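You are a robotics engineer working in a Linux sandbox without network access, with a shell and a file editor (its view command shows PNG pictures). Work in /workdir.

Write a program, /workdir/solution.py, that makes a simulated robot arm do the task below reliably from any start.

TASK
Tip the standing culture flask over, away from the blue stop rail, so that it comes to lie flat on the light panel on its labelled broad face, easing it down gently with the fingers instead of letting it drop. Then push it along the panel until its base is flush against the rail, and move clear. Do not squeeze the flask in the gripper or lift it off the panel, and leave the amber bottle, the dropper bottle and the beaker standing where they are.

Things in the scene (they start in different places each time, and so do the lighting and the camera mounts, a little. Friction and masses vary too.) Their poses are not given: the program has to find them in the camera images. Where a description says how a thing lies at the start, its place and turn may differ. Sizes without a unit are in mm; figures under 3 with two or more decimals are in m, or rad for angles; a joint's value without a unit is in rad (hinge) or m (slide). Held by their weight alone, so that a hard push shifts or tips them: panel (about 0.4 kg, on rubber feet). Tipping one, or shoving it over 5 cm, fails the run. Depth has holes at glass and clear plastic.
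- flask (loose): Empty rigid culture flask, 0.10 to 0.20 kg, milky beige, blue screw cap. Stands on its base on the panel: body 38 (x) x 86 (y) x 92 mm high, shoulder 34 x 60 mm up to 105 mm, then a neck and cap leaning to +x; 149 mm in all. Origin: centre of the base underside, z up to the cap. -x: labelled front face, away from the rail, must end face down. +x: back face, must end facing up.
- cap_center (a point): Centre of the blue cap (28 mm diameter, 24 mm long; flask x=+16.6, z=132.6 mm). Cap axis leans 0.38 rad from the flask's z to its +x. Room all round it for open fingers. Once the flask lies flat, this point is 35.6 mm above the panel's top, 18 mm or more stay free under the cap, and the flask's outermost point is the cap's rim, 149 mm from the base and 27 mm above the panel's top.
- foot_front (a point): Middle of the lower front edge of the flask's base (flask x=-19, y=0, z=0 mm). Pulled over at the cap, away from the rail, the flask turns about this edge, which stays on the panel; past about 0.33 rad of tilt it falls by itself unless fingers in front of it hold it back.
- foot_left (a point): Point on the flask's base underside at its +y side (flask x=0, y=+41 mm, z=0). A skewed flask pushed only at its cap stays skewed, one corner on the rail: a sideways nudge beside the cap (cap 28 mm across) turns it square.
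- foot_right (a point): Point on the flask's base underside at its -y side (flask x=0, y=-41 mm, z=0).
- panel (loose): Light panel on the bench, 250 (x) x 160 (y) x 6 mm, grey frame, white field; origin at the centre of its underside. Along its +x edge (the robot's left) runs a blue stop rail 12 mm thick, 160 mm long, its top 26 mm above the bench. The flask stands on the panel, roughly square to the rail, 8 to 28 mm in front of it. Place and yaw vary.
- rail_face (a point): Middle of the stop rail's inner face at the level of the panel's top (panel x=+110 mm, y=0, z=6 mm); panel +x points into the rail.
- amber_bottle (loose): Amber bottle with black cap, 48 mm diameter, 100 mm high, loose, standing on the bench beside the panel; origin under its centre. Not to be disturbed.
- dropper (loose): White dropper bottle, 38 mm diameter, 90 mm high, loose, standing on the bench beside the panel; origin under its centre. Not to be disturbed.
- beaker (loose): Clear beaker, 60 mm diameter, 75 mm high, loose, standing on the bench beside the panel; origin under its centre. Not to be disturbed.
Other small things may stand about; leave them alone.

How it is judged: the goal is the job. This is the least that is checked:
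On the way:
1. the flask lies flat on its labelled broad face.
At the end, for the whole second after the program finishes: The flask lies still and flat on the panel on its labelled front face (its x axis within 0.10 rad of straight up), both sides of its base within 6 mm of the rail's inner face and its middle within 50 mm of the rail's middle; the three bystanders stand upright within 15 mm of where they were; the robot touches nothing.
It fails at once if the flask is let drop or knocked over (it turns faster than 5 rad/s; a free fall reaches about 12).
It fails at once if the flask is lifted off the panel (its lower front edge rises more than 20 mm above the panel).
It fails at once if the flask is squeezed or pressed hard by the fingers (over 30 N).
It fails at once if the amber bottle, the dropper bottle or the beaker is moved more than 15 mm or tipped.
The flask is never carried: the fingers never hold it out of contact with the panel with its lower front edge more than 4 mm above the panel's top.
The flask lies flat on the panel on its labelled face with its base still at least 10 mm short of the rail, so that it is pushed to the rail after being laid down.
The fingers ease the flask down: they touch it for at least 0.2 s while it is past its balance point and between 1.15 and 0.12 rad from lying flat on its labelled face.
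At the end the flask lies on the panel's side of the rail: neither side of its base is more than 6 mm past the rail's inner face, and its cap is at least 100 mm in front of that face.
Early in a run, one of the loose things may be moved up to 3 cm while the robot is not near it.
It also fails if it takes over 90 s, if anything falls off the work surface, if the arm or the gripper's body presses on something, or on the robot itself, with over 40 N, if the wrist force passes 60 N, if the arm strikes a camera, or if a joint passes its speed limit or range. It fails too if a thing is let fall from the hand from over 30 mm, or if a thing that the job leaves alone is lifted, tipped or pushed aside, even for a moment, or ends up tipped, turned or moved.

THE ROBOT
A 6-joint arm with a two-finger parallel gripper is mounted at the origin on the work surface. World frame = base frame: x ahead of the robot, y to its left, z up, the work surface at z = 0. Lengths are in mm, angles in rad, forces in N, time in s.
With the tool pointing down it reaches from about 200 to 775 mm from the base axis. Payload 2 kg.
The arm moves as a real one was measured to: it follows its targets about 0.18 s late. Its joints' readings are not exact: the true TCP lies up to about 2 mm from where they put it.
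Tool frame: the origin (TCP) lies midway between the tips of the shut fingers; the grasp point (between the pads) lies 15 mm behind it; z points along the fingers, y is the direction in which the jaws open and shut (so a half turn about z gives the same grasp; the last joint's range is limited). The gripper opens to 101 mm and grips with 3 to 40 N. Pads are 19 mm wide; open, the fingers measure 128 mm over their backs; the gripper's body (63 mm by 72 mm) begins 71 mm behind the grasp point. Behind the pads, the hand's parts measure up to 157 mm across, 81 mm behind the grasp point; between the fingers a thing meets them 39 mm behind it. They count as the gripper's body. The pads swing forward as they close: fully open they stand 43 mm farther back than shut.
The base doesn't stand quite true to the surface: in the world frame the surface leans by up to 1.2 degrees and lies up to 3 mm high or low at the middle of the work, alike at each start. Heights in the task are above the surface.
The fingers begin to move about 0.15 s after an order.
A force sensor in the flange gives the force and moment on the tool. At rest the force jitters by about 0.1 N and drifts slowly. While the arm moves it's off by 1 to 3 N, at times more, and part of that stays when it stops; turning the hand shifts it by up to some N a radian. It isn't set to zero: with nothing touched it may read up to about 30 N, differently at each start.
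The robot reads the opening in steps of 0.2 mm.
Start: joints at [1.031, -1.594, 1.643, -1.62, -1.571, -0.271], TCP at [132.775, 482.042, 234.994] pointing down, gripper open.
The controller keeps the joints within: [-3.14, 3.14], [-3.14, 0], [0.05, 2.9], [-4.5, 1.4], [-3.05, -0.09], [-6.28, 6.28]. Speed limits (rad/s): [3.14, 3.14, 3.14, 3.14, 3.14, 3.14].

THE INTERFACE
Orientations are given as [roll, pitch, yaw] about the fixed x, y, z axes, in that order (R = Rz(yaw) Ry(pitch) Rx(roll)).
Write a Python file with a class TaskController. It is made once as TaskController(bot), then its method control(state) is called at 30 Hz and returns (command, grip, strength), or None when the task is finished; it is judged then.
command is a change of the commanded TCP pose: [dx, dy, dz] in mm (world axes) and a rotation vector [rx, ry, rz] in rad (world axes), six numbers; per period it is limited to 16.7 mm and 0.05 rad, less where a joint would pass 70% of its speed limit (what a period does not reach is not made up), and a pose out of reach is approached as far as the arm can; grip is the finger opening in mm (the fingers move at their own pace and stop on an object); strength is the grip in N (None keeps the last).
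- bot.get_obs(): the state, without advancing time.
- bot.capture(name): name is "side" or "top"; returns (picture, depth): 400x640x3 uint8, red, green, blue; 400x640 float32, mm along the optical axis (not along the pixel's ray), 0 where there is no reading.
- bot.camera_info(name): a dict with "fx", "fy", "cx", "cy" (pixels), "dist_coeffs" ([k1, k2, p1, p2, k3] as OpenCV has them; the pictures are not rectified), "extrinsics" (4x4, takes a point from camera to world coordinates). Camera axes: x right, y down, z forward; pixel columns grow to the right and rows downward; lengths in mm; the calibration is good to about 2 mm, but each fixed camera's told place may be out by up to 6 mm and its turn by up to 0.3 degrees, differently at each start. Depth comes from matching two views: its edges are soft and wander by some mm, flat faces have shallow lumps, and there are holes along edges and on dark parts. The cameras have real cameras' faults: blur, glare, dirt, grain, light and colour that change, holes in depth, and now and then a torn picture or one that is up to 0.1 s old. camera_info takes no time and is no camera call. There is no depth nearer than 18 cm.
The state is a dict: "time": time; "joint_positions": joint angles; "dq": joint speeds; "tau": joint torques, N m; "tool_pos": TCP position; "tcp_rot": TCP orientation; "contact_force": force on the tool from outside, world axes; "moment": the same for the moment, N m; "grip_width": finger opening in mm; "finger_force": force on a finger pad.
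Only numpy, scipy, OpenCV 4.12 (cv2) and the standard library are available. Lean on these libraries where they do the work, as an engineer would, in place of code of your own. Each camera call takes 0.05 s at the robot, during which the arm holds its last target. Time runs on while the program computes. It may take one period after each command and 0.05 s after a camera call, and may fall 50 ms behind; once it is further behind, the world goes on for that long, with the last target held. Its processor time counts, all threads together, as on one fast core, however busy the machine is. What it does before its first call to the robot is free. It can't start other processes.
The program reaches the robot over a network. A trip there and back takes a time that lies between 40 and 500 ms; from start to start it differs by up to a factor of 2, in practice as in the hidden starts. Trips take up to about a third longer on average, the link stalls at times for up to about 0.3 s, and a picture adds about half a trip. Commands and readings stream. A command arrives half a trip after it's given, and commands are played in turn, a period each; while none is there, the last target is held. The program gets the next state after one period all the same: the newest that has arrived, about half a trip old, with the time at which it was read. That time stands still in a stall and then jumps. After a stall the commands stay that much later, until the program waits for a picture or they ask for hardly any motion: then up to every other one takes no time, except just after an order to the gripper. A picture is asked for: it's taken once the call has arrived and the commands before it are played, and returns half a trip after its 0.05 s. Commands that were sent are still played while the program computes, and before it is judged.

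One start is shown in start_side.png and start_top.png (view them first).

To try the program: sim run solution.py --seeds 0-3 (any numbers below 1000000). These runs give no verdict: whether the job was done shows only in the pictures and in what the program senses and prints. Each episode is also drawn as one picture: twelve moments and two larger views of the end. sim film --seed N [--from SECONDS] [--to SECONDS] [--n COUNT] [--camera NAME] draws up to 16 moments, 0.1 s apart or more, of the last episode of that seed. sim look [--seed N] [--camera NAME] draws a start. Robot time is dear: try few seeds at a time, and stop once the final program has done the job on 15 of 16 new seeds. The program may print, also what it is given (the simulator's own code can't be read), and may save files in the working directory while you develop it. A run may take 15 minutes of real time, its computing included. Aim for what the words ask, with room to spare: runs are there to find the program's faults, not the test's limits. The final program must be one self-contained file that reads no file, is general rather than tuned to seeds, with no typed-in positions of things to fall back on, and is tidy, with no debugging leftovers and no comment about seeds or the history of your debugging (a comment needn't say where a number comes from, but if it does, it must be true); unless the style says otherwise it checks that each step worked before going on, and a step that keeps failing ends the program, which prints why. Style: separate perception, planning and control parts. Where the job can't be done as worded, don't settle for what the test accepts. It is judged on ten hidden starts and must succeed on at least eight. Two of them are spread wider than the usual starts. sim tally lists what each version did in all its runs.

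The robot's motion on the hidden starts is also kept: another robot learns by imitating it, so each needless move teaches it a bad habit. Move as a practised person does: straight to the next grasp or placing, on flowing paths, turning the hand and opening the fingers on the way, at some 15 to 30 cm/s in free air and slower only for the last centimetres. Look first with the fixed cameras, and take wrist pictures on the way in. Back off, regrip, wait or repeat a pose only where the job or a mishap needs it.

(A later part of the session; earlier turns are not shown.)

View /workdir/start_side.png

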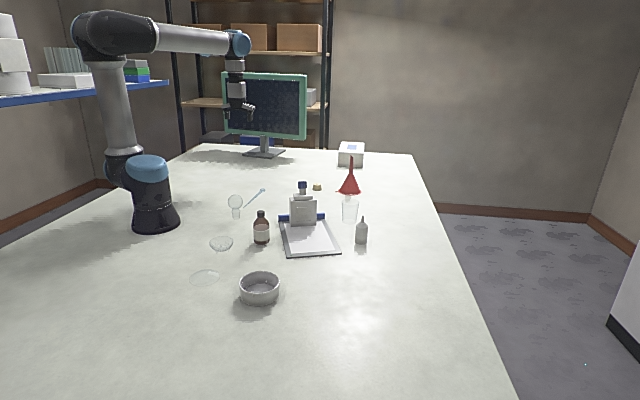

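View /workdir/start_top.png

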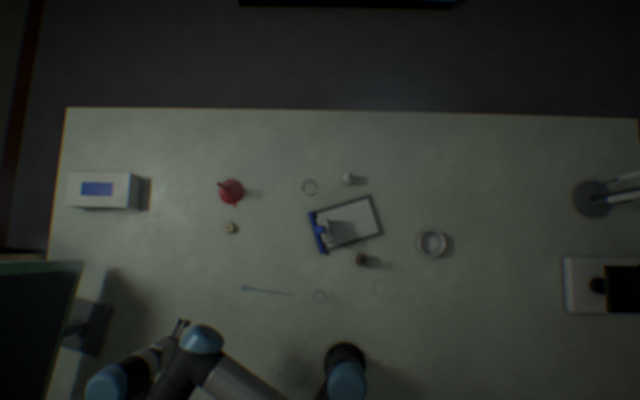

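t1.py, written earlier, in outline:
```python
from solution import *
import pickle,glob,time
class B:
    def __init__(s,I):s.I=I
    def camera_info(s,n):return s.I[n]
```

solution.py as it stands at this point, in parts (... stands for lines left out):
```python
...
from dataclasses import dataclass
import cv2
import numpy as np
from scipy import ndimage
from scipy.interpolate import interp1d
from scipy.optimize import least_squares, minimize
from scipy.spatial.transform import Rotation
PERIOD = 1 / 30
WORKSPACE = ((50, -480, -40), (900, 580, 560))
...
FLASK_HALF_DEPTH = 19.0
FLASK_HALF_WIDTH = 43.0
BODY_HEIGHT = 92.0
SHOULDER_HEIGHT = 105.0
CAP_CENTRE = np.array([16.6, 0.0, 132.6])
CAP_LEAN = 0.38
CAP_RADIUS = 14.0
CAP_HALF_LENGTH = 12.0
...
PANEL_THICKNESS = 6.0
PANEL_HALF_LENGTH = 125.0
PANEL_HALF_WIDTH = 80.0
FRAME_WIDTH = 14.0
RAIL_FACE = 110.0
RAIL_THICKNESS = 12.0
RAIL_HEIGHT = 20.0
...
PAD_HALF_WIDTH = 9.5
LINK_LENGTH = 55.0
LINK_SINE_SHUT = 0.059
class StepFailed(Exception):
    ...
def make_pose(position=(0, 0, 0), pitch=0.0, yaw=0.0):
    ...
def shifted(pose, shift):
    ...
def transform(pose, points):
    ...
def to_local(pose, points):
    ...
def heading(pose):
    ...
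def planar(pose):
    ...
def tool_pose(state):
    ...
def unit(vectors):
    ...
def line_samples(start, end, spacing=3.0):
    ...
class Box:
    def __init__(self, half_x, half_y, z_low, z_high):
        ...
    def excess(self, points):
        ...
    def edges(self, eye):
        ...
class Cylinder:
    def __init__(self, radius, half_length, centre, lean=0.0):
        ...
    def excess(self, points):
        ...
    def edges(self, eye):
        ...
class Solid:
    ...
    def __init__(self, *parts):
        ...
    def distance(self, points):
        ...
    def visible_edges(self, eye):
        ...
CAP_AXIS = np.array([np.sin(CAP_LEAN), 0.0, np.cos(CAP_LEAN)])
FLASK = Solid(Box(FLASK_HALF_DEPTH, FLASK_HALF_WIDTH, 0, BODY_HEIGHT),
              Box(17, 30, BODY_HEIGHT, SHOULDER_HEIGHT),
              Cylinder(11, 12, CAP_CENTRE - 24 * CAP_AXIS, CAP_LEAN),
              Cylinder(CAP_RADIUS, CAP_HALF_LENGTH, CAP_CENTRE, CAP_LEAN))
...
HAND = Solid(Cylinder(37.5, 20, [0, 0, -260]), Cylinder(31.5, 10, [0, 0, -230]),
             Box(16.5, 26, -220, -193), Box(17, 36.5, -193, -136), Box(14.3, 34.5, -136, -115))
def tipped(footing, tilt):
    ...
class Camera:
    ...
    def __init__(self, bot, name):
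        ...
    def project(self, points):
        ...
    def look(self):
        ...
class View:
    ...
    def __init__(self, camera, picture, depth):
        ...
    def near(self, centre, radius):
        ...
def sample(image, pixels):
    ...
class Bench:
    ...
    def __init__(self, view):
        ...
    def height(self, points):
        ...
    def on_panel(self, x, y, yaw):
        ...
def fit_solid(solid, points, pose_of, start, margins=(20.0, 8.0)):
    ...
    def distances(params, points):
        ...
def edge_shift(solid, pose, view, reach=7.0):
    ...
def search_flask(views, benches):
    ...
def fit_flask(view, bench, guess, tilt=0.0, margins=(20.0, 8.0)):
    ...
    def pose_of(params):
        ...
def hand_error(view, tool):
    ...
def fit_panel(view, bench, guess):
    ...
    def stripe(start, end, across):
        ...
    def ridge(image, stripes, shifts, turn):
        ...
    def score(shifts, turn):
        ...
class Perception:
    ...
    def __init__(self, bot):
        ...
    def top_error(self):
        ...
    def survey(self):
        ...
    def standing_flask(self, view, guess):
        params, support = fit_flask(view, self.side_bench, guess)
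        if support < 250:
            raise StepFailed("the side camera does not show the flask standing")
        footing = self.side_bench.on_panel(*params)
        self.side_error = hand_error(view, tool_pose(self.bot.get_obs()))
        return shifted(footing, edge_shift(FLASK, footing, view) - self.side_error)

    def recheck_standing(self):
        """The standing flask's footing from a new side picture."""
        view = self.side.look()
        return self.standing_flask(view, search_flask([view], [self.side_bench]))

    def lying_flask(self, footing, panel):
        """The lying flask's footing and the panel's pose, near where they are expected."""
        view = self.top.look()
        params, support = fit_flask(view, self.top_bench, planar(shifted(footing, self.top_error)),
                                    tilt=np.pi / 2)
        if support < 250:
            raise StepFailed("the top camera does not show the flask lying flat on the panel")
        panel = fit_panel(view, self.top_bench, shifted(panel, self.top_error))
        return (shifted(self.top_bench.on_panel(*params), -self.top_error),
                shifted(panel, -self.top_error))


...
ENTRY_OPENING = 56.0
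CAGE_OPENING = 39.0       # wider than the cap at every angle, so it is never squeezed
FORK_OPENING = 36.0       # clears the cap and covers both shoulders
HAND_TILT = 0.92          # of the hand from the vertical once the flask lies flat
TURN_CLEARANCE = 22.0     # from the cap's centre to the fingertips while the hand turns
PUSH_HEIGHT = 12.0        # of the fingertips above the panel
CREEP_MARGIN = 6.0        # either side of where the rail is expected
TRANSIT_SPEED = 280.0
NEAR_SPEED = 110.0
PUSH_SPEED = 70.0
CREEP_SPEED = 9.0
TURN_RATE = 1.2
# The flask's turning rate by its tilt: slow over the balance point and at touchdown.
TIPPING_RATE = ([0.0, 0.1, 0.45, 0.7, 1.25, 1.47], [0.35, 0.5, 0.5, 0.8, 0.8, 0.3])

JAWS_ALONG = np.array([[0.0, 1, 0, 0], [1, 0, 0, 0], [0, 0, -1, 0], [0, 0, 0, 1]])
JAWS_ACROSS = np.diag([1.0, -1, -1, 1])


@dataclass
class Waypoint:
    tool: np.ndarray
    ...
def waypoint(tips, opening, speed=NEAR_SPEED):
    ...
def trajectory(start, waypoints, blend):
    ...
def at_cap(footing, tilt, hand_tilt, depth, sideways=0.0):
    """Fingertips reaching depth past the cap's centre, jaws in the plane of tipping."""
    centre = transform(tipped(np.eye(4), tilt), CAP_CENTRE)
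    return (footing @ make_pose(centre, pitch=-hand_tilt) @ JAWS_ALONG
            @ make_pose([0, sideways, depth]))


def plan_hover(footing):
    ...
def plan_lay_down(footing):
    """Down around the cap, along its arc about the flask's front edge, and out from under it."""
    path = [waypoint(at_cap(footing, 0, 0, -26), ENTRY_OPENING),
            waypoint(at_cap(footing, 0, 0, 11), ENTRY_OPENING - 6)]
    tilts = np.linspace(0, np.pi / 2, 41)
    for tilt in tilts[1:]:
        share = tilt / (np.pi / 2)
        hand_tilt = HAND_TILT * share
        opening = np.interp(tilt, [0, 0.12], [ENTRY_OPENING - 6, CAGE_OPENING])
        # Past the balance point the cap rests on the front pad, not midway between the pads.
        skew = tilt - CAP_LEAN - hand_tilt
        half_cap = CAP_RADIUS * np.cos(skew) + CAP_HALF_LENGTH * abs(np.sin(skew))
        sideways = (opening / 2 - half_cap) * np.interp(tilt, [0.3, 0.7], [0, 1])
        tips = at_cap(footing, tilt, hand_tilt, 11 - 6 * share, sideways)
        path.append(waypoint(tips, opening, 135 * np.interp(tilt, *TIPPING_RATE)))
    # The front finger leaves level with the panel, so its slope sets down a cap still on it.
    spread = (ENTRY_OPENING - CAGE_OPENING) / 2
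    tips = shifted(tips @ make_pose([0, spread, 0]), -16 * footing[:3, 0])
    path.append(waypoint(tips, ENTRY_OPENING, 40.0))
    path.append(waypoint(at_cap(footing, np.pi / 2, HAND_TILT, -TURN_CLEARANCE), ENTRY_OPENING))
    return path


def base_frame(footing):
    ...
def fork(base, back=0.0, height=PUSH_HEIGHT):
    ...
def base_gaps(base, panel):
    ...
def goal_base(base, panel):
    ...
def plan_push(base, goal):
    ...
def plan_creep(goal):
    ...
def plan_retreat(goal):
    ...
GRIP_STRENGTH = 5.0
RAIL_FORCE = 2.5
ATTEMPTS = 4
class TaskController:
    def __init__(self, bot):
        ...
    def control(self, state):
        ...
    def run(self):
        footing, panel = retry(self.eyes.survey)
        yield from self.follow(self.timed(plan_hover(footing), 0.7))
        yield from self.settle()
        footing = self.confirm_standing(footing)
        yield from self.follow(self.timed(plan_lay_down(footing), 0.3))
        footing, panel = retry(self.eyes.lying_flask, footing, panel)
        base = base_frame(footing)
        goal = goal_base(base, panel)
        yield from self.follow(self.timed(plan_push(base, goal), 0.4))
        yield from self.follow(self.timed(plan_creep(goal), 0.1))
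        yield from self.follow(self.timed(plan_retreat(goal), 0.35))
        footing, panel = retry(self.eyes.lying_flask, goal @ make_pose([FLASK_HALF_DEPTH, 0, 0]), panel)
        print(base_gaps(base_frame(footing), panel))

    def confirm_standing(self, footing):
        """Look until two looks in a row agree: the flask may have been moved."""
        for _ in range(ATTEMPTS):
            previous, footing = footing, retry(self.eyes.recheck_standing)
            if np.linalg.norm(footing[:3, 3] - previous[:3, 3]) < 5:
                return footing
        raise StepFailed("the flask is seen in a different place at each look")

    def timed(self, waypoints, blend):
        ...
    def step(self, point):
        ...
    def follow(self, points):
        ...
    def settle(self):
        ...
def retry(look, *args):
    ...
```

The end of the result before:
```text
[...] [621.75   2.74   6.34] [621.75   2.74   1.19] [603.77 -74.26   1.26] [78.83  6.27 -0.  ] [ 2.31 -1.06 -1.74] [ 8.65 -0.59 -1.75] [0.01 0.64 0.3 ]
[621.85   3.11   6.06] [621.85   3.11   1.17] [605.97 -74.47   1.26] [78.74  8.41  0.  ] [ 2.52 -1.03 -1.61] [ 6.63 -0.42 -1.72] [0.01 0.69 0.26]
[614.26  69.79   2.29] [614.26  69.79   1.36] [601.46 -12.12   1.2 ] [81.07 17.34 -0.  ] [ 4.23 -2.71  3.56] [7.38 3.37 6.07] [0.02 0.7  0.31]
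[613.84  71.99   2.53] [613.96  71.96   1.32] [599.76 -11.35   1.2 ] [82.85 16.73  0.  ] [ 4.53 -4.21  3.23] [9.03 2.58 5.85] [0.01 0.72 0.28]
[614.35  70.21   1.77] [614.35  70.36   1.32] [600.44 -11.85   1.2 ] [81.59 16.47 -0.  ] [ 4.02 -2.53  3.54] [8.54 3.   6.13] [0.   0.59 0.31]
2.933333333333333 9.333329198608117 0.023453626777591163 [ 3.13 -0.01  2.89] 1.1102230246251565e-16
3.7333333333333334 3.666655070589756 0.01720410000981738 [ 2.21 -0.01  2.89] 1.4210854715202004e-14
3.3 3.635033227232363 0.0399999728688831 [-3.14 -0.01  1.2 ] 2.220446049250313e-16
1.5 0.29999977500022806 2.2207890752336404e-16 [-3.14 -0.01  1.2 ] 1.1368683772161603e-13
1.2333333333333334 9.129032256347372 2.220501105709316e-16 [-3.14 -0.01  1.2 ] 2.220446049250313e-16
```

```bash
cd /workdir; python3 - <<'E'
s=open('solution.py').read()
s=s.replace("JAWS_ALONG = np.array([[0.0, 1, 0, 0], [1, 0, 0, 0],","JAWS_ALONG = np.array([[0.0, -1, 0, 0], [-1, 0, 0, 0],")
s=s.replace("make_pose([0, sideways, depth])","make_pose([0, -sideways, depth])").replace("make_pose([0, spread, 0])","make_pose([0, -spread, 0])")
open('solution.py','w').write(s)
E
cat > tail.py <<'E'

import pickle as _pk, time as _tm
class _Bot:
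    def __init__(s,b): s.b=b; s.caps=[]
    def camera_info(s,n): return s.b.camera_info(n)
    def get_obs(s): return s.b.get_obs()
    def capture(s,n):
        r=s.b.capture(n); s.caps.append((n,r,s.b.get_obs())); return r
_TC=TaskController
def _wrap(name):
    f=getattr(Perception,name)
    def g(s,*a,**k):
        r=f(s,*a,**k); s.bot.res.append((name,r,s.side_error,s.top_less_side,len(s.bot.caps)))
        rr=r if isinstance(r,tuple) else (r,)
        print('  %.2f'%s.bot.get_obs()['time'],name,[np.r_[x[:3,3].round(1),round(heading(x),3)].tolist() for x in rr],s.side_error.round(1),s.top_error.round(1))
        return r
    setattr(Perception,name,g)
for _n in('survey','recheck_standing','lying_flask'): _wrap(_n)
class TaskController(_TC):
    def __init__(s,bot):
        s._b=_Bot(bot); s._b.res=[]; s._log=[]; super().__init__(s._b)
    def control(s,st):
        r=super().control(st); s._log.append((st,s.target.tool.copy(),s.target.opening))
        if r is None:
            key='%d_%d'%tuple(abs(s._b.camera_info('side')['extrinsics'][:2,3])*10); print('  key',key)
            _pk.dump(dict(caps=s._b.caps,res=s._b.res,log=s._log,info={n:s._b.camera_info(n) for n in('side','top')}),open('/workdir/data/r_%s.pkl'%key,'wb'))
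        return r
E
cat solution.py tail.py > dev.py; sim run dev.py --seeds 1; sim look --seed 10 --camera top
```

```text
seed 1: ran (15.28 s, 0.38 s of it while the program computed)
  peaks (forces smoothed over 0.04 s; joint_speed as a share of its limit): {'wrist_N': 2.34, 'joint_speed': 0.28}
  printed:
      0.41 survey [[486.5, 84.8, 1.9, 1.928], [505.6, 20.2, 1.1, 1.912]] [ 3.   4.5 -2.4] [-2.7  7.5 -0.6]
      3.38 recheck_standing [[486.0, 86.7, 1.9, 1.91]] [ 3.1  2.1 -2.3] [-2.6  5.  -0.5]
    Looking again: the top camera does not show the flask lying flat on the panel.
      7.44 lying_flask [[485.6, 87.5, 1.8, 1.904], [506.0, 22.5, 1.0, 1.915]] [ 3.1  2.1 -2.3] [-2.6  5.  -0.5]
      13.96 lying_flask [[460.7, 157.4, 2.7, 1.914], [502.9, 32.9, 1.1, 1.913]] [ 3.1  2.1 -2.3] [-2.6  5.  -0.5]
    [-2.40157897 -2.5469942 ]
      key 6363_9996
seed 1 drawn, picture: /workdir/pics/film_6_1.png
1 run
picture: /workdir/pics/look_1.png
```

View /workdir/pics/film_6_1.png

```bash
cd /workdir; cat > an.py <<'E'
from t1 import *
import sys
D=pickle.load(open('data/r_%s.pkl'%sys.argv[1],'rb'))
lf=[r for r in D['res'] if r[0]=='lying_flask'][0];pa=lf[1][1]
t0,t1=float(sys.argv[2]),float(sys.argv[3])
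for st,tg,op in D['log'][::int(sys.argv[4])]:
    if t0<st['time']<t1: print('%.2f'%st['time'],to_local(pa,st['tool_pos']),to_local(pa,tg[:3,3]),'%.1f %.1f'%(op,st['grip_width']),st['contact_force']@pa[:3,:3],st['moment'],'%.2f'%st['finger_force'])
cams={n:Camera(B(D['info']),n) for n in('side','top')}
T=[]
for n,(im,dep),ob in D['caps']:
    if n=='top':
        v=View(cams[n],im,dep);W=cams[n].rays*dep[...,None]+cams[n].eye
        z=cv2.applyColorMap(np.clip((W[...,2]+15)*2.5,0,255).astype(np.uint8),cv2.COLORMAP_TURBO);z[dep==0]=0
        a=overlay(v,[],pa[:3,3],60,4);c=v.camera.project(pa[:3,3])[0].round().astype(int)
        T.append(np.vstack([a,cv2.resize(z[c[1]-60:c[1]+60,c[0]-60:c[0]+60],None,fx=4,fy=4,interpolation=0)]))
cv2.imwrite('v.png',np.hstack(T))
E
python3 an.py 6363_9996 3 14 2
```

View /workdir/v.png

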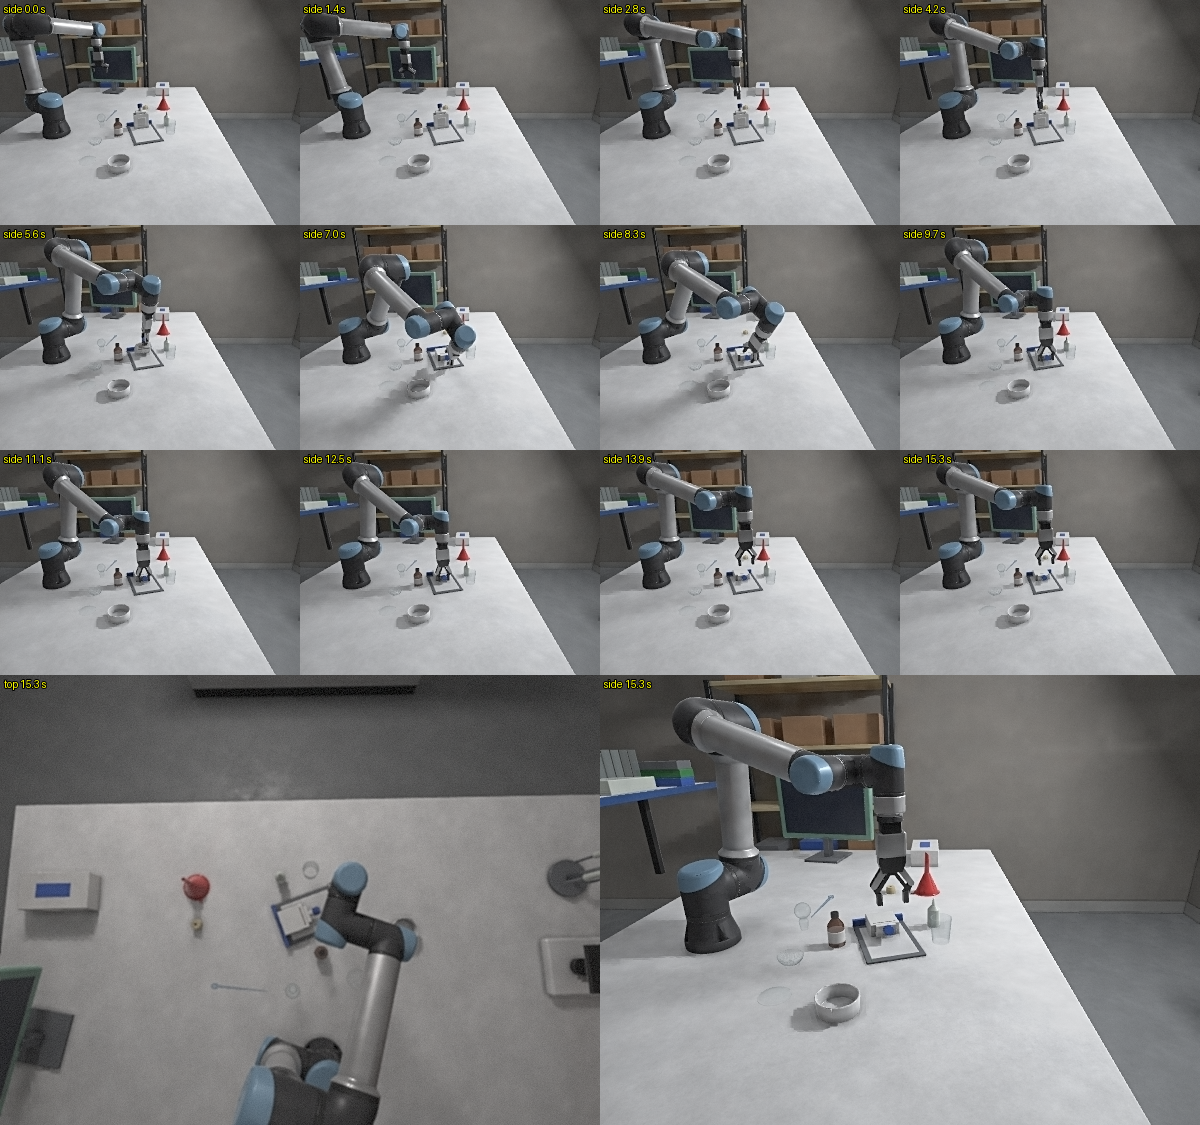

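```text
3.01 [ 87.13  -0.74 165.65] [ 82.24  -2.69 165.09] 56.0 56.2 [-9.1   9.22 -4.64] [-0.13  0.05 -0.18] 0.00
3.08 [ 84.75  -1.67 165.39] [ 82.24  -2.69 165.09] 56.0 56.0 [-9.31  8.82 -4.66] [-0.11  0.06 -0.18] 0.00
3.14 [ 83.48  -2.17 165.2 ] [ 82.25  -2.69 165.02] 56.0 56.0 [-8.78  8.42 -4.73] [-0.09  0.08 -0.17] 0.00
3.44 [ 82.28  -2.67 165.09] [ 82.38  -2.72 163.9 ] 56.0 56.0 [-8.83  8.84 -4.53] [-0.08  0.09 -0.18] 0.00
3.51 [ 82.26  -2.68 165.09] [ 82.8   -2.82 160.26] 56.0 56.0 [-8.63  8.86 -4.67] [-0.07  0.11 -0.16] 0.00
3.58 [ 82.26  -2.71 164.97] [ 83.42  -2.96 154.09] 55.9 56.0 [-8.89  8.53 -4.57] [-0.07  0.1  -0.17] 0.00
3.64 [ 82.37  -2.79 164.22] [ 83.9   -3.06 146.86] 55.3 56.0 [-9.39  8.25 -5.1 ] [-0.09  0.11 -0.19] 0.00
3.71 [ 82.57  -2.87 161.97] [ 84.08  -3.09 139.54] 54.4 56.0 [-9.06  8.47 -4.82] [-0.08  0.09 -0.18] 0.00
3.77 [ 82.93  -3.02 157.98] [ 84.08  -3.09 132.2 ] 53.1 56.0 [-8.49  8.28 -4.69] [-0.07  0.11 -0.18] 0.00
3.84 [ 83.34  -3.13 152.45] [ 84.04  -3.08 124.96] 51.9 55.7 [-8.68  8.85 -4.54] [-0.06  0.1  -0.19] 0.00
3.91 [ 83.65  -3.18 146.03] [ 83.52  -3.06 119.02] 50.4 55.0 [-8.8   9.79 -4.41] [-0.07  0.09 -0.18] 0.00
3.98 [ 83.83  -3.21 139.14] [ 81.84  -3.05 116.21] 48.6 53.9 [-8.58  9.85 -5.89] [-0.07  0.1  -0.2 ] 0.00
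4.04 [ 83.83  -3.19 132.2 ] [ 78.87  -3.04 116.53] 46.2 52.6 [-8.17  8.42 -4.92] [-0.07  0.11 -0.19] 0.00
4.10 [ 83.66  -3.12 126.64] [ 75.15  -3.03 118.12] 43.5 51.4 [-8.57  8.82 -5.53] [-0.03  0.12 -0.18] 0.00
4.17 [ 82.69  -2.99 121.44] [ 71.08  -3.01 119.64] 41.1 49.8 [-8.83  8.6  -4.77] [-0.03  0.12 -0.19] 0.00
4.24 [ 80.83  -2.91 119.11] [ 66.79  -2.99 120.81] 39.6 47.7 [-8.9   8.72 -5.54] [-0.05  0.12 -0.19] 0.00
4.31 [ 78.08  -2.94 118.57] [ 62.38  -2.98 121.6 ] 39.1 45.1 [-8.86  7.89 -5.29] [ 0.    0.15 -0.18] 0.11
4.38 [ 74.66  -2.98 119.02] [ 57.92  -2.96 122.13] 39.0 42.4 [-8.97  8.61 -4.16] [-0.06  0.12 -0.19] 0.09
4.44 [ 70.8   -3.   119.81] [ 53.44  -2.94 122.5 ] 39.0 40.3 [-9.59  8.98 -4.56] [-0.11  0.1  -0.18] 0.08
4.51 [ 66.65  -2.99 120.55] [ 48.94  -2.92 122.71] 39.0 39.4 [-9.04  8.54 -5.  ] [-0.16  0.1  -0.18] 0.09
4.58 [ 62.35  -2.97 121.27] [ 44.45  -2.9  122.77] 39.0 39.0 [-9.72  7.65 -4.14] [-0.18  0.08 -0.19] 0.08
4.64 [ 57.96  -2.96 121.81] [ 39.95  -2.88 122.69] 39.0 39.0 [-10.26   7.96  -4.71] [-0.23  0.07 -0.2 ] 0.07
4.71 [ 53.51  -2.94 122.18] [ 35.45  -2.86 122.44] 39.0 39.0 [-11.     8.15  -6.27] [-0.29  0.07 -0.18] 0.05
4.78 [ 49.04  -2.91 122.4 ] [ 30.91  -2.84 122.03] 39.0 39.0 [-9.94  8.51 -4.96] [-0.33  0.04 -0.18] 0.04
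4.84 [ 44.57  -2.89 122.46] [ 26.19  -2.82 121.4 ] 39.0 39.0 [-9.84  8.04 -5.3 ] [-0.39  0.01 -0.19] 0.02
4.91 [ 40.07  -2.88 122.37] [ 21.17  -2.79 120.52] 39.0 39.0 [-10.17   9.29  -6.37] [-0.43  0.   -0.2 ] 0.01
4.97 [ 35.55  -2.86 122.12] [ 15.74  -2.77 119.32] 39.0 39.0 [-10.54   9.16  -5.48] [-0.45 -0.   -0.2 ] 0.00
5.04 [ 30.92  -2.84 121.69] [  9.86  -2.74 117.7 ] 39.0 39.0 [-9.25  9.12 -5.82] [-0.49 -0.02 -0.18] 0.00
5.11 [ 26.09  -2.82 121.02] [  3.59  -2.71 115.6 ] 39.0 39.0 [-9.57  8.36 -5.79] [-0.47 -0.02 -0.19] 0.05
5.17 [ 20.98  -2.79 120.07] [ -2.9   -2.67 113.  ] 39.0 39.0 [-10.79   9.3   -6.35] [-0.6  -0.03 -0.19] 0.06
5.24 [ 15.5   -2.78 118.79] [ -9.38  -2.64 109.96] 39.0 39.0 [-9.3   8.11 -7.95] [-0.64 -0.04 -0.18] 0.07
5.31 [  9.66  -2.76 117.09] [-15.7   -2.61 106.53] 39.0 39.0 [-10.09   9.16  -6.93] [-0.72 -0.07 -0.18] 0.08
5.38 [  3.49  -2.74 114.94] [-21.81  -2.58 102.74] 39.0 39.0 [-10.89   9.2   -8.58] [-0.78 -0.09 -0.19] 0.10
5.44 [ -2.83  -2.71 112.36] [-27.7   -2.54  98.62] 39.0 39.0 [-11.16   8.48  -7.85] [-0.86 -0.12 -0.19] 0.11
5.51 [ -9.14  -2.68 109.36] [-33.36  -2.51  94.18] 39.0 39.0 [-11.03   8.58  -7.59] [-0.92 -0.13 -0.18] 0.12
5.57 [-14.6   -2.66 106.43] [-38.76  -2.48  89.44] 39.0 39.0 [-11.34   6.34  -7.23] [-0.98 -0.15 -0.19] 0.13
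5.64 [-21.45  -2.63 102.26] [-43.9   -2.45  84.41] 39.0 39.0 [-11.31   7.72  -8.96] [-1.04 -0.16 -0.19] 0.13
5.71 [-27.32  -2.6   98.18] [-48.74  -2.42  79.12] 39.0 39.0 [-11.63   9.44 -10.63] [-1.07 -0.16 -0.19] 0.14
5.78 [-32.96  -2.58  93.79] [-53.21  -2.39  73.67] 39.0 39.0 [-10.6    8.62  -9.45] [-1.14 -0.18 -0.18] 0.15
5.84 [-38.36  -2.55  89.09] [-57.16  -2.36  68.33] 39.0 39.0 [-11.28   8.57  -8.98] [-1.18 -0.21 -0.19] 0.15
5.90 [-42.86  -2.53  84.76] [-60.45  -2.34  63.41] 39.0 39.0 [-10.21   9.46  -9.83] [-1.23 -0.21 -0.18] 0.16
5.97 [-48.28  -2.49  78.92] [-63.11  -2.32  59.04] 39.0 39.0 [-11.32  10.86 -10.3 ] [-1.31 -0.23 -0.18] 0.17
6.04 [-52.65  -2.44  73.67] [-65.24  -2.31  55.21] 39.0 39.0 [-12.43   8.55  -9.48] [-1.36 -0.26 -0.18] 0.17
6.11 [-56.49  -2.4   68.59] [-66.97  -2.29  51.87] 39.0 39.0 [-10.27   8.71 -11.  ] [-1.41 -0.25 -0.19] 0.18
6.17 [-59.76  -2.35  63.84] [-68.39  -2.28  48.93] 39.0 39.0 [-11.56   9.22 -10.54] [-1.45 -0.28 -0.18] 0.18
6.24 [-62.47  -2.32  59.54] [-69.6   -2.27  46.24] 39.0 39.0 [-10.59   8.7  -10.07] [-1.48 -0.29 -0.19] 0.18
6.31 [-64.7   -2.29  55.71] [-70.68  -2.26  43.69] 39.0 39.0 [-11.58   8.79 -11.73] [-1.49 -0.27 -0.17] 0.19
6.38 [-66.53  -2.27  52.31] [-71.68  -2.26  41.17] 39.0 39.0 [-10.9    9.49 -11.66] [-1.52 -0.3  -0.18] 0.19
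6.44 [-68.05  -2.27  49.27] [-72.63  -2.25  38.64] 39.0 39.0 [-11.09   7.91 -11.27] [-1.52 -0.3  -0.17] 0.19
6.51 [-69.37  -2.26  46.47] [-73.54  -2.24  36.13] 39.1 39.0 [-12.22   8.19 -11.4 ] [-1.53 -0.3  -0.19] 0.19
6.58 [-70.52  -2.25  43.81] [-74.62  -2.23  34.16] 39.9 39.0 [-10.54   8.74 -11.23] [-1.53 -0.3  -0.15] 0.19
6.64 [-71.58  -2.25  41.22] [-76.2   -2.22  33.5 ] 42.7 39.0 [-11.38   8.61 -11.26] [-1.54 -0.31 -0.17] 0.19
6.71 [-72.56  -2.24  38.72] [-78.34  -2.21  34.2 ] 47.4 39.0 [-11.86  10.36 -10.55] [-1.58 -0.31 -0.16] 0.19
6.78 [-73.63  -2.21  36.54] [-81.25  -2.2   35.82] 52.2 39.2 [-10.92   8.96 -12.18] [-1.61 -0.32 -0.18] 0.20
6.83 [-74.77  -2.19  35.3 ] [-85.47  -2.19  38.29] 55.0 40.6 [-10.51   8.6  -12.64] [-1.51 -0.28 -0.17] 0.00
6.91 [-76.7   -2.17  34.74] [-90.11  -2.17  41.06] 55.9 44.3 [-11.1    8.98 -12.26] [-1.53 -0.28 -0.16] 0.00
6.97 [-79.08  -2.16  35.34] [-93.15  -2.16  42.88] 56.0 49.1 [-10.49   8.48 -11.32] [-1.5  -0.28 -0.17] 0.00
7.04 [-82.3   -2.18  36.83] [-94.08  -2.16  43.44] 56.0 53.4 [-11.2    8.01 -12.35] [-1.5  -0.27 -0.18] 0.00
7.11 [-86.06  -2.21  38.83] [-94.13  -2.16  43.48] 56.0 55.5 [-10.04   9.01 -11.32] [-1.5  -0.27 -0.17] 0.00
7.51 [-93.99  -2.17  43.38] [-94.1   -2.16  43.49] 56.0 56.0 [-11.21   9.46 -11.37] [-1.49 -0.25 -0.16] 0.00
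7.58 [-94.06  -2.17  43.43] [-93.99  -2.15  43.54] 56.0 56.0 [-11.14   9.28 -11.46] [-1.49 -0.26 -0.17] 0.00
7.64 [-94.06  -2.18  43.44] [-93.75  -2.12  43.64] 56.0 56.0 [-11.26   9.27 -11.52] [-1.5  -0.26 -0.17] 0.00
7.71 [-94.1   -2.13  43.44] [-93.38  -2.09  43.79] 56.0 56.0 [-11.28   8.87 -11.48] [-1.52 -0.28 -0.15] 0.00
7.78 [-94.08  -2.04  43.42] [-92.92  -2.05  43.99] 56.0 56.0 [-11.71   8.82 -10.96] [-1.52 -0.28 -0.14] 0.00
7.84 [-93.96  -1.95  43.4 ] [-92.43  -2.    44.19] 56.0 56.0 [-10.58   8.94 -11.59] [-1.52 -0.28 -0.14] 0.00
7.91 [-93.67  -1.86  43.44] [-91.95  -1.96  44.39] 56.0 56.0 [-12.17   8.97 -11.43] [-1.5  -0.31 -0.14] 0.00
7.97 [-93.23  -1.79  43.52] [-91.46  -1.91  44.59] 56.0 56.0 [-12.13   6.99 -10.84] [-1.45 -0.36 -0.16] 0.00
8.04 [-92.7   -1.74  43.66] [-90.98  -1.87  44.8 ] 56.0 56.0 [-11.85   8.17 -11.79] [-1.37 -0.39 -0.17] 0.00
8.11 [-92.1   -1.67  43.8 ] [-90.49  -1.82  45.  ] 56.0 56.0 [-12.42   6.39 -10.81] [-1.32 -0.43 -0.18] 0.00
8.18 [-91.6   -1.65  43.99] [-90.01  -1.78  45.2 ] 56.0 56.0 [-13.18   5.95 -10.55] [-1.24 -0.46 -0.2 ] 0.00
8.24 [-91.1   -1.62  44.18] [-89.52  -1.73  45.41] 56.0 56.0 [-12.     5.92 -11.39] [-1.18 -0.49 -0.17] 0.00
8.31 [-90.61  -1.58  44.37] [-89.03  -1.69  45.61] 56.0 56.0 [-12.13   5.31 -10.12] [-1.12 -0.49 -0.18] 0.00
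8.38 [-90.15  -1.56  44.56] [-88.55  -1.64  45.81] 56.0 56.0 [-13.09   4.21  -8.23] [-1.03 -0.52 -0.17] 0.00
8.44 [-89.69  -1.53  44.75] [-88.06  -1.6   46.02] 56.0 56.0 [-12.85   3.71 -10.45] [-0.98 -0.52 -0.17] 0.00
8.51 [-89.24  -1.52  44.94] [-87.58  -1.55  46.22] 56.0 56.0 [-13.07   2.76  -9.76] [-0.9  -0.51 -0.17] 0.00
8.57 [-88.8   -1.51  45.15] [-87.09  -1.51  46.42] 56.0 56.0 [-12.96   1.58 -10.  ] [-0.83 -0.51 -0.18] 0.00
8.64 [-88.36  -1.51  45.34] [-86.6   -1.46  46.63] 56.0 56.0 [-12.48   2.53  -8.91] [-0.77 -0.51 -0.15] 0.00
8.71 [-87.92  -1.51  45.55] [-86.12  -1.42  46.83] 56.0 56.0 [-12.73   1.27  -8.7 ] [-0.69 -0.49 -0.16] 0.00
8.78 [-87.48  -1.51  45.75] [-85.63  -1.37  47.03] 56.0 56.0 [-12.21   0.35  -8.13] [-0.62 -0.47 -0.14] 0.00
8.84 [-87.04  -1.52  45.96] [-85.15  -1.32  47.24] 56.0 56.0 [-13.16   0.23  -6.89] [-0.55 -0.43 -0.15] 0.00
8.91 [-86.6   -1.53  46.16] [-84.66  -1.28  47.42] 56.0 56.0 [-11.69   1.46  -8.41] [-0.49 -0.4  -0.12] 0.00
8.97 [-86.22  -1.55  46.34] [-84.15  -1.24  47.19] 55.9 56.0 [-11.52   0.14  -7.38] [-0.43 -0.35 -0.12] 0.00
9.04 [-85.72  -1.56  46.57] [-83.58  -1.2   45.71] 55.6 56.0 [-11.2   -1.35  -7.25] [-0.36 -0.31 -0.11] 0.00
9.11 [-85.27  -1.56  46.73] [-82.91  -1.19  42.28] 55.0 56.0 [-10.69  -0.09  -5.7 ] [-0.29 -0.25 -0.08] 0.00
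9.18 [-84.77  -1.57  46.64] [-82.14  -1.18  36.86] 53.9 56.0 [-9.39 -1.95 -5.47] [-0.24 -0.18 -0.1 ] 0.00
9.24 [-84.2   -1.54  45.84] [-81.31  -1.19  30.09] 52.7 55.8 [-8.84 -2.23 -4.56] [-0.18 -0.11 -0.1 ] 0.00
9.31 [-83.55  -1.48  43.78] [-80.44  -1.2   22.89] 51.3 55.4 [-8.07 -1.84 -4.77] [-0.14 -0.06 -0.08] 0.00
9.38 [-82.83  -1.42  40.16] [-79.44  -1.21  16.13] 49.9 54.6 [-9.08 -0.29 -4.51] [-0.12 -0.03 -0.08] 0.00
9.44 [-82.08  -1.38  35.09] [-78.08  -1.22  10.79] 48.1 53.4 [-8.07 -1.36 -3.22] [-0.11 -0.03 -0.09] 0.00
9.51 [-81.28  -1.35  29.07] [-76.17  -1.24   7.58] 46.0 52.2 [-7.72 -1.33 -4.21] [-0.1  -0.03 -0.06] 0.00
9.57 [-80.35  -1.3   22.76] [-73.72  -1.26   6.47] 43.4 50.7 [-6.86 -2.49 -3.36] [-0.12 -0.04 -0.08] 0.00
9.64 [-79.15  -1.24  16.99] [-70.84  -1.3    6.67] 40.8 49.3 [-8.54 -1.24 -4.96] [-0.13 -0.03 -0.07] 0.00
9.71 [-77.57  -1.19  12.48] [-67.55  -1.34   7.21] 38.5 47.4 [-7.66 -2.21 -4.18] [-0.14 -0.03 -0.07] 0.00
9.78 [-75.57  -1.16   9.58] [-63.8   -1.39   7.58] 37.0 45.0 [-8.26 -0.55 -4.11] [-0.12 -0.04 -0.05] 0.00
9.84 [-73.16  -1.19   8.14] [-59.59  -1.46   7.77] 36.2 42.4 [-8.67 -1.46 -4.33] [-0.15 -0.02 -0.06] 0.00
9.91 [-70.32  -1.26   7.64] [-55.05  -1.54   7.82] 36.0 39.8 [-8.1  -1.09 -5.04] [-0.14 -0.03 -0.05] 0.00
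9.97 [-67.03  -1.35   7.58] [-50.4   -1.62   7.83] 36.0 37.8 [-8.41 -1.25 -5.47] [-0.16 -0.04 -0.06] 0.03
10.04 [-63.46  -1.47   7.73] [-45.73  -1.7    7.83] 36.0 36.6 [-9.67 -2.44 -3.66] [-0.33 -0.06 -0.06] 0.34
10.11 [-59.32  -1.53   7.79] [-41.07  -1.79   7.83] 36.0 36.2 [-9.11 -2.02 -3.82] [-0.32 -0.14 -0.08] 0.36
10.18 [-54.93  -1.6    7.82] [-36.43  -1.87   7.83] 36.0 36.0 [-8.81 -2.57 -4.26] [-0.32 -0.1  -0.1 ] 0.30
10.24 [-50.38  -1.66   7.81] [-31.98  -1.94   7.83] 36.0 36.0 [-8.97 -1.71 -4.48] [-0.29 -0.07 -0.06] 0.24
10.30 [-46.35  -1.72   7.81] [-27.99  -2.     7.83] 36.0 36.0 [-9.89 -2.9  -5.31] [-0.28 -0.09 -0.08] 0.23
10.38 [-41.16  -1.81   7.81] [-24.64  -2.03   7.83] 36.0 36.0 [-9.23 -2.2  -4.89] [-0.27 -0.08 -0.08] 0.22
10.44 [-36.67  -1.89   7.82] [-21.87  -2.05   7.83] 36.0 36.0 [-8.7  -1.89 -3.93] [-0.25 -0.08 -0.06] 0.22
10.51 [-32.44  -1.95   7.82] [-19.43  -2.05   7.83] 36.0 36.0 [-9.3  -2.65 -5.39] [-0.26 -0.08 -0.08] 0.22
10.57 [-28.68  -2.06   7.87] [-17.1   -2.05   7.83] 36.0 36.0 [-8.62 -1.94 -5.83] [-0.28 -0.09 -0.07] 0.26
10.64 [-25.37  -2.05   7.85] [-14.84  -2.05   7.83] 36.0 36.0 [-9.31 -1.62 -5.35] [-0.3  -0.09 -0.05] 0.29
10.71 [-22.46  -2.06   7.84] [-12.9   -2.05   7.83] 36.0 36.0 [-9.2  -1.68 -4.56] [-0.29 -0.08 -0.08] 0.27
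10.77 [-20.14  -2.05   7.83] [-11.53  -2.05   7.83] 36.0 36.0 [-8.57 -1.43 -5.34] [-0.27 -0.08 -0.07] 0.25
10.84 [-17.39  -2.05   7.82] [-10.79  -2.05   7.83] 36.0 36.0 [-8.03 -2.02 -4.8 ] [-0.27 -0.1  -0.07] 0.24
10.91 [-15.24  -2.05   7.82] [-10.53  -2.05   7.83] 36.0 36.0 [-8.41 -2.32 -5.03] [-0.25 -0.07 -0.07] 0.22
10.97 [-13.48  -2.04   7.81] [-10.5   -2.05   7.83] 36.0 36.0 [-8.62 -2.21 -4.7 ] [-0.25 -0.07 -0.07] 0.22
11.04 [-12.21  -2.04   7.81] [-10.38  -2.05   7.83] 36.0 36.0 [-8.54 -1.77 -5.2 ] [-0.26 -0.07 -0.07] 0.22
11.11 [-11.42  -2.04   7.82] [-9.9  -2.05  7.83] 36.0 36.0 [-8.33 -2.05 -5.42] [-0.27 -0.07 -0.06] 0.23
11.18 [-10.98  -2.04   7.81] [-9.3  -2.05  7.83] 36.0 36.0 [-8.74 -1.97 -5.32] [-0.26 -0.09 -0.08] 0.23
11.24 [-10.66  -2.03   7.81] [-8.7  -2.05  7.83] 36.0 36.0 [-8.73 -1.8  -5.56] [-0.3  -0.09 -0.07] 0.23
11.31 [-10.29  -2.03   7.81] [-8.1  -2.05  7.83] 36.0 36.0 [-8.87 -1.78 -5.46] [-0.29 -0.08 -0.08] 0.23
11.38 [-9.82 -2.03  7.81] [-7.5  -2.05  7.83] 36.0 36.0 [-8.99 -2.44 -5.23] [-0.27 -0.08 -0.09] 0.23
11.44 [-9.29 -2.03  7.81] [-6.9  -2.05  7.83] 36.0 36.0 [-9.48 -1.75 -5.47] [-0.28 -0.08 -0.07] 0.23
11.51 [-8.72 -2.03  7.81] [-6.3  -2.05  7.83] 36.0 36.0 [-9.53 -2.22 -5.45] [-0.28 -0.08 -0.08] 0.22
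11.57 [-8.21 -2.02  7.8 ] [-5.7  -2.05  7.83] 36.0 36.0 [-9.71 -2.33 -5.83] [-0.51 -0.28 -0.08] 0.82
11.64 [-7.78 -2.08  7.89] [-5.1  -2.05  7.83] 36.0 36.0 [-11.06  -2.14  -5.37] [-0.79 -0.33 -0.03] 1.12
11.71 [-7.19 -2.07  7.88] [-4.5  -2.05  7.83] 36.0 36.0 [-11.17  -1.91  -5.77] [-0.79 -0.34 -0.03] 1.11
11.78 [-6.6  -2.08  7.89] [-3.9  -2.05  7.83] 36.0 36.0 [-10.6  -2.1  -6. ] [-0.78 -0.35 -0.02] 1.11
11.84 [-6.   -2.06  7.88] [-3.3  -2.05  7.83] 36.0 36.0 [-11.26  -1.48  -5.17] [-0.78 -0.32 -0.03] 1.10
11.91 [-5.4  -2.06  7.88] [-2.7  -2.05  7.83] 36.0 36.0 [-10.76  -1.83  -5.45] [-0.8  -0.32 -0.04] 1.10
11.97 [-4.79 -2.05  7.87] [-2.1  -2.05  7.83] 36.0 36.0 [-11.46  -1.72  -5.42] [-0.8  -0.3  -0.06] 1.10
12.04 [-4.2  -2.04  7.87] [-1.5  -2.05  7.83] 36.0 36.0 [-11.3   -2.13  -5.51] [-0.8  -0.28 -0.06] 1.10
12.11 [-3.59 -2.04  7.86] [-0.9  -2.05  7.83] 36.0 36.0 [-11.07  -1.74  -5.73] [-0.8  -0.29 -0.07] 1.10
12.18 [-3.   -2.04  7.86] [-0.3  -2.05  7.83] 36.0 36.0 [-10.78  -1.72  -5.6 ] [-0.81 -0.28 -0.08] 1.10
12.23 [-2.47 -2.04  7.86] [ 0.3  -2.05  7.83] 36.0 36.0 [-10.16  -1.66  -5.25] [-0.79 -0.27 -0.07] 1.10
12.30 [-1.87 -2.03  7.86] [ 0.9  -2.05  7.83] 36.0 36.0 [-10.55  -1.92  -4.77] [-0.78 -0.28 -0.06] 1.09
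12.38 [-1.19 -2.03  7.86] [ 1.37 -2.05  7.83] 36.0 36.0 [-10.89  -1.4   -5.41] [-0.79 -0.27 -0.07] 1.09
12.44 [-0.6  -2.04  7.86] [ 1.5  -2.05  7.83] 36.0 36.0 [-10.92  -1.48  -4.69] [-0.79 -0.28 -0.07] 1.09
12.51 [-0.   -2.03  7.86] [ 1.48 -2.05  7.83] 36.0 36.0 [-10.19  -1.47  -4.21] [-0.79 -0.28 -0.08] 1.09
12.57 [ 0.5  -2.04  7.86] [ 1.1  -2.05  7.88] 36.3 36.0 [-10.09  -1.73  -4.45] [-0.77 -0.26 -0.06] 1.08
12.64 [ 0.84 -2.03  7.86] [-0.24 -2.05  8.05] 37.3 36.0 [-9.91 -1.59 -4.56] [-0.76 -0.26 -0.06] 1.08
12.71 [ 0.99 -2.03  7.86] [-2.86 -2.05  8.39] 39.3 36.0 [-9.97 -1.67 -4.31] [-0.76 -0.26 -0.06] 1.07
12.78 [ 0.85 -2.01  7.88] [-6.45 -2.05  8.9 ] 42.0 36.0 [-8.26 -1.5  -4.51] [-0.3  -0.09 -0.06] 0.31
12.84 [ 0.27 -2.03  7.97] [-10.31  -2.05  10.28] 44.8 36.6 [-7.57 -2.14 -4.01] [-0.07 -0.02 -0.07] 0.00
12.91 [-1.37 -2.04  8.19] [-13.98  -2.05  13.99] 47.3 38.1 [-7.86 -2.52 -4.67] [-0.09 -0.03 -0.07] 0.00
12.97 [-3.92 -2.04  8.62] [-17.34  -2.05  20.82] 49.4 40.3 [-7.83 -2.34 -4.07] [-0.11 -0.03 -0.07] 0.00
13.04 [-7.03 -2.01  9.64] [-20.47  -2.05  30.06] 51.2 43.0 [-7.43 -1.55 -4.11] [-0.1  -0.03 -0.06] 0.00
13.11 [-10.39  -1.95  12.06] [-23.57  -2.05  40.25] 52.8 45.8 [-6.79 -2.   -4.96] [-0.13 -0.02 -0.06] 0.00
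13.18 [-13.77  -1.94  16.59] [-27.31  -2.05  51.03] 54.3 48.2 [-6.67 -1.89 -4.71] [-0.13 -0.03 -0.06] 0.00
13.24 [-17.08  -2.    23.3 ] [-32.81  -2.05  63.16] 55.3 50.1 [-7.62 -3.45 -5.48] [-0.14 -0.04 -0.07] 0.00
13.31 [-20.4   -2.1   31.68] [-40.57  -2.05  77.06] 55.8 51.8 [-7.04 -3.05 -5.6 ] [-0.13 -0.03 -0.07] 0.00
13.38 [-24.08  -2.19  41.32] [-50.02  -2.05  92.25] 56.0 53.4 [-6.77 -2.36 -5.11] [-0.09 -0.02 -0.07] 0.00
13.44 [-28.73  -2.28  52.23] [-59.66  -2.05 107.28] 56.0 54.7 [-7.66 -0.34 -6.12] [-0.09 -0.01 -0.08] 0.00
13.51 [-34.9   -2.4   64.57] [-67.55  -2.05 119.54] 56.0 55.5 [-7.39 -1.64 -5.07] [-0.06  0.   -0.06] 0.00
13.57 [-41.57  -2.54  76.44] [-72.36  -2.05 127.03] 56.0 55.8 [-8.28 -1.36 -4.16] [-0.1  -0.01 -0.06] 0.00
13.64 [-51.12  -2.71  92.28] [-74.22  -2.05 129.92] 56.0 56.0 [-8.08 -2.4  -5.7 ] [-0.14 -0.03 -0.07] 0.00
13.71 [-59.19  -2.79 105.31] [-74.5   -2.05 130.36] 56.0 56.0 [-7.73 -1.47 -4.95] [-0.19 -0.06 -0.07] 0.00
```

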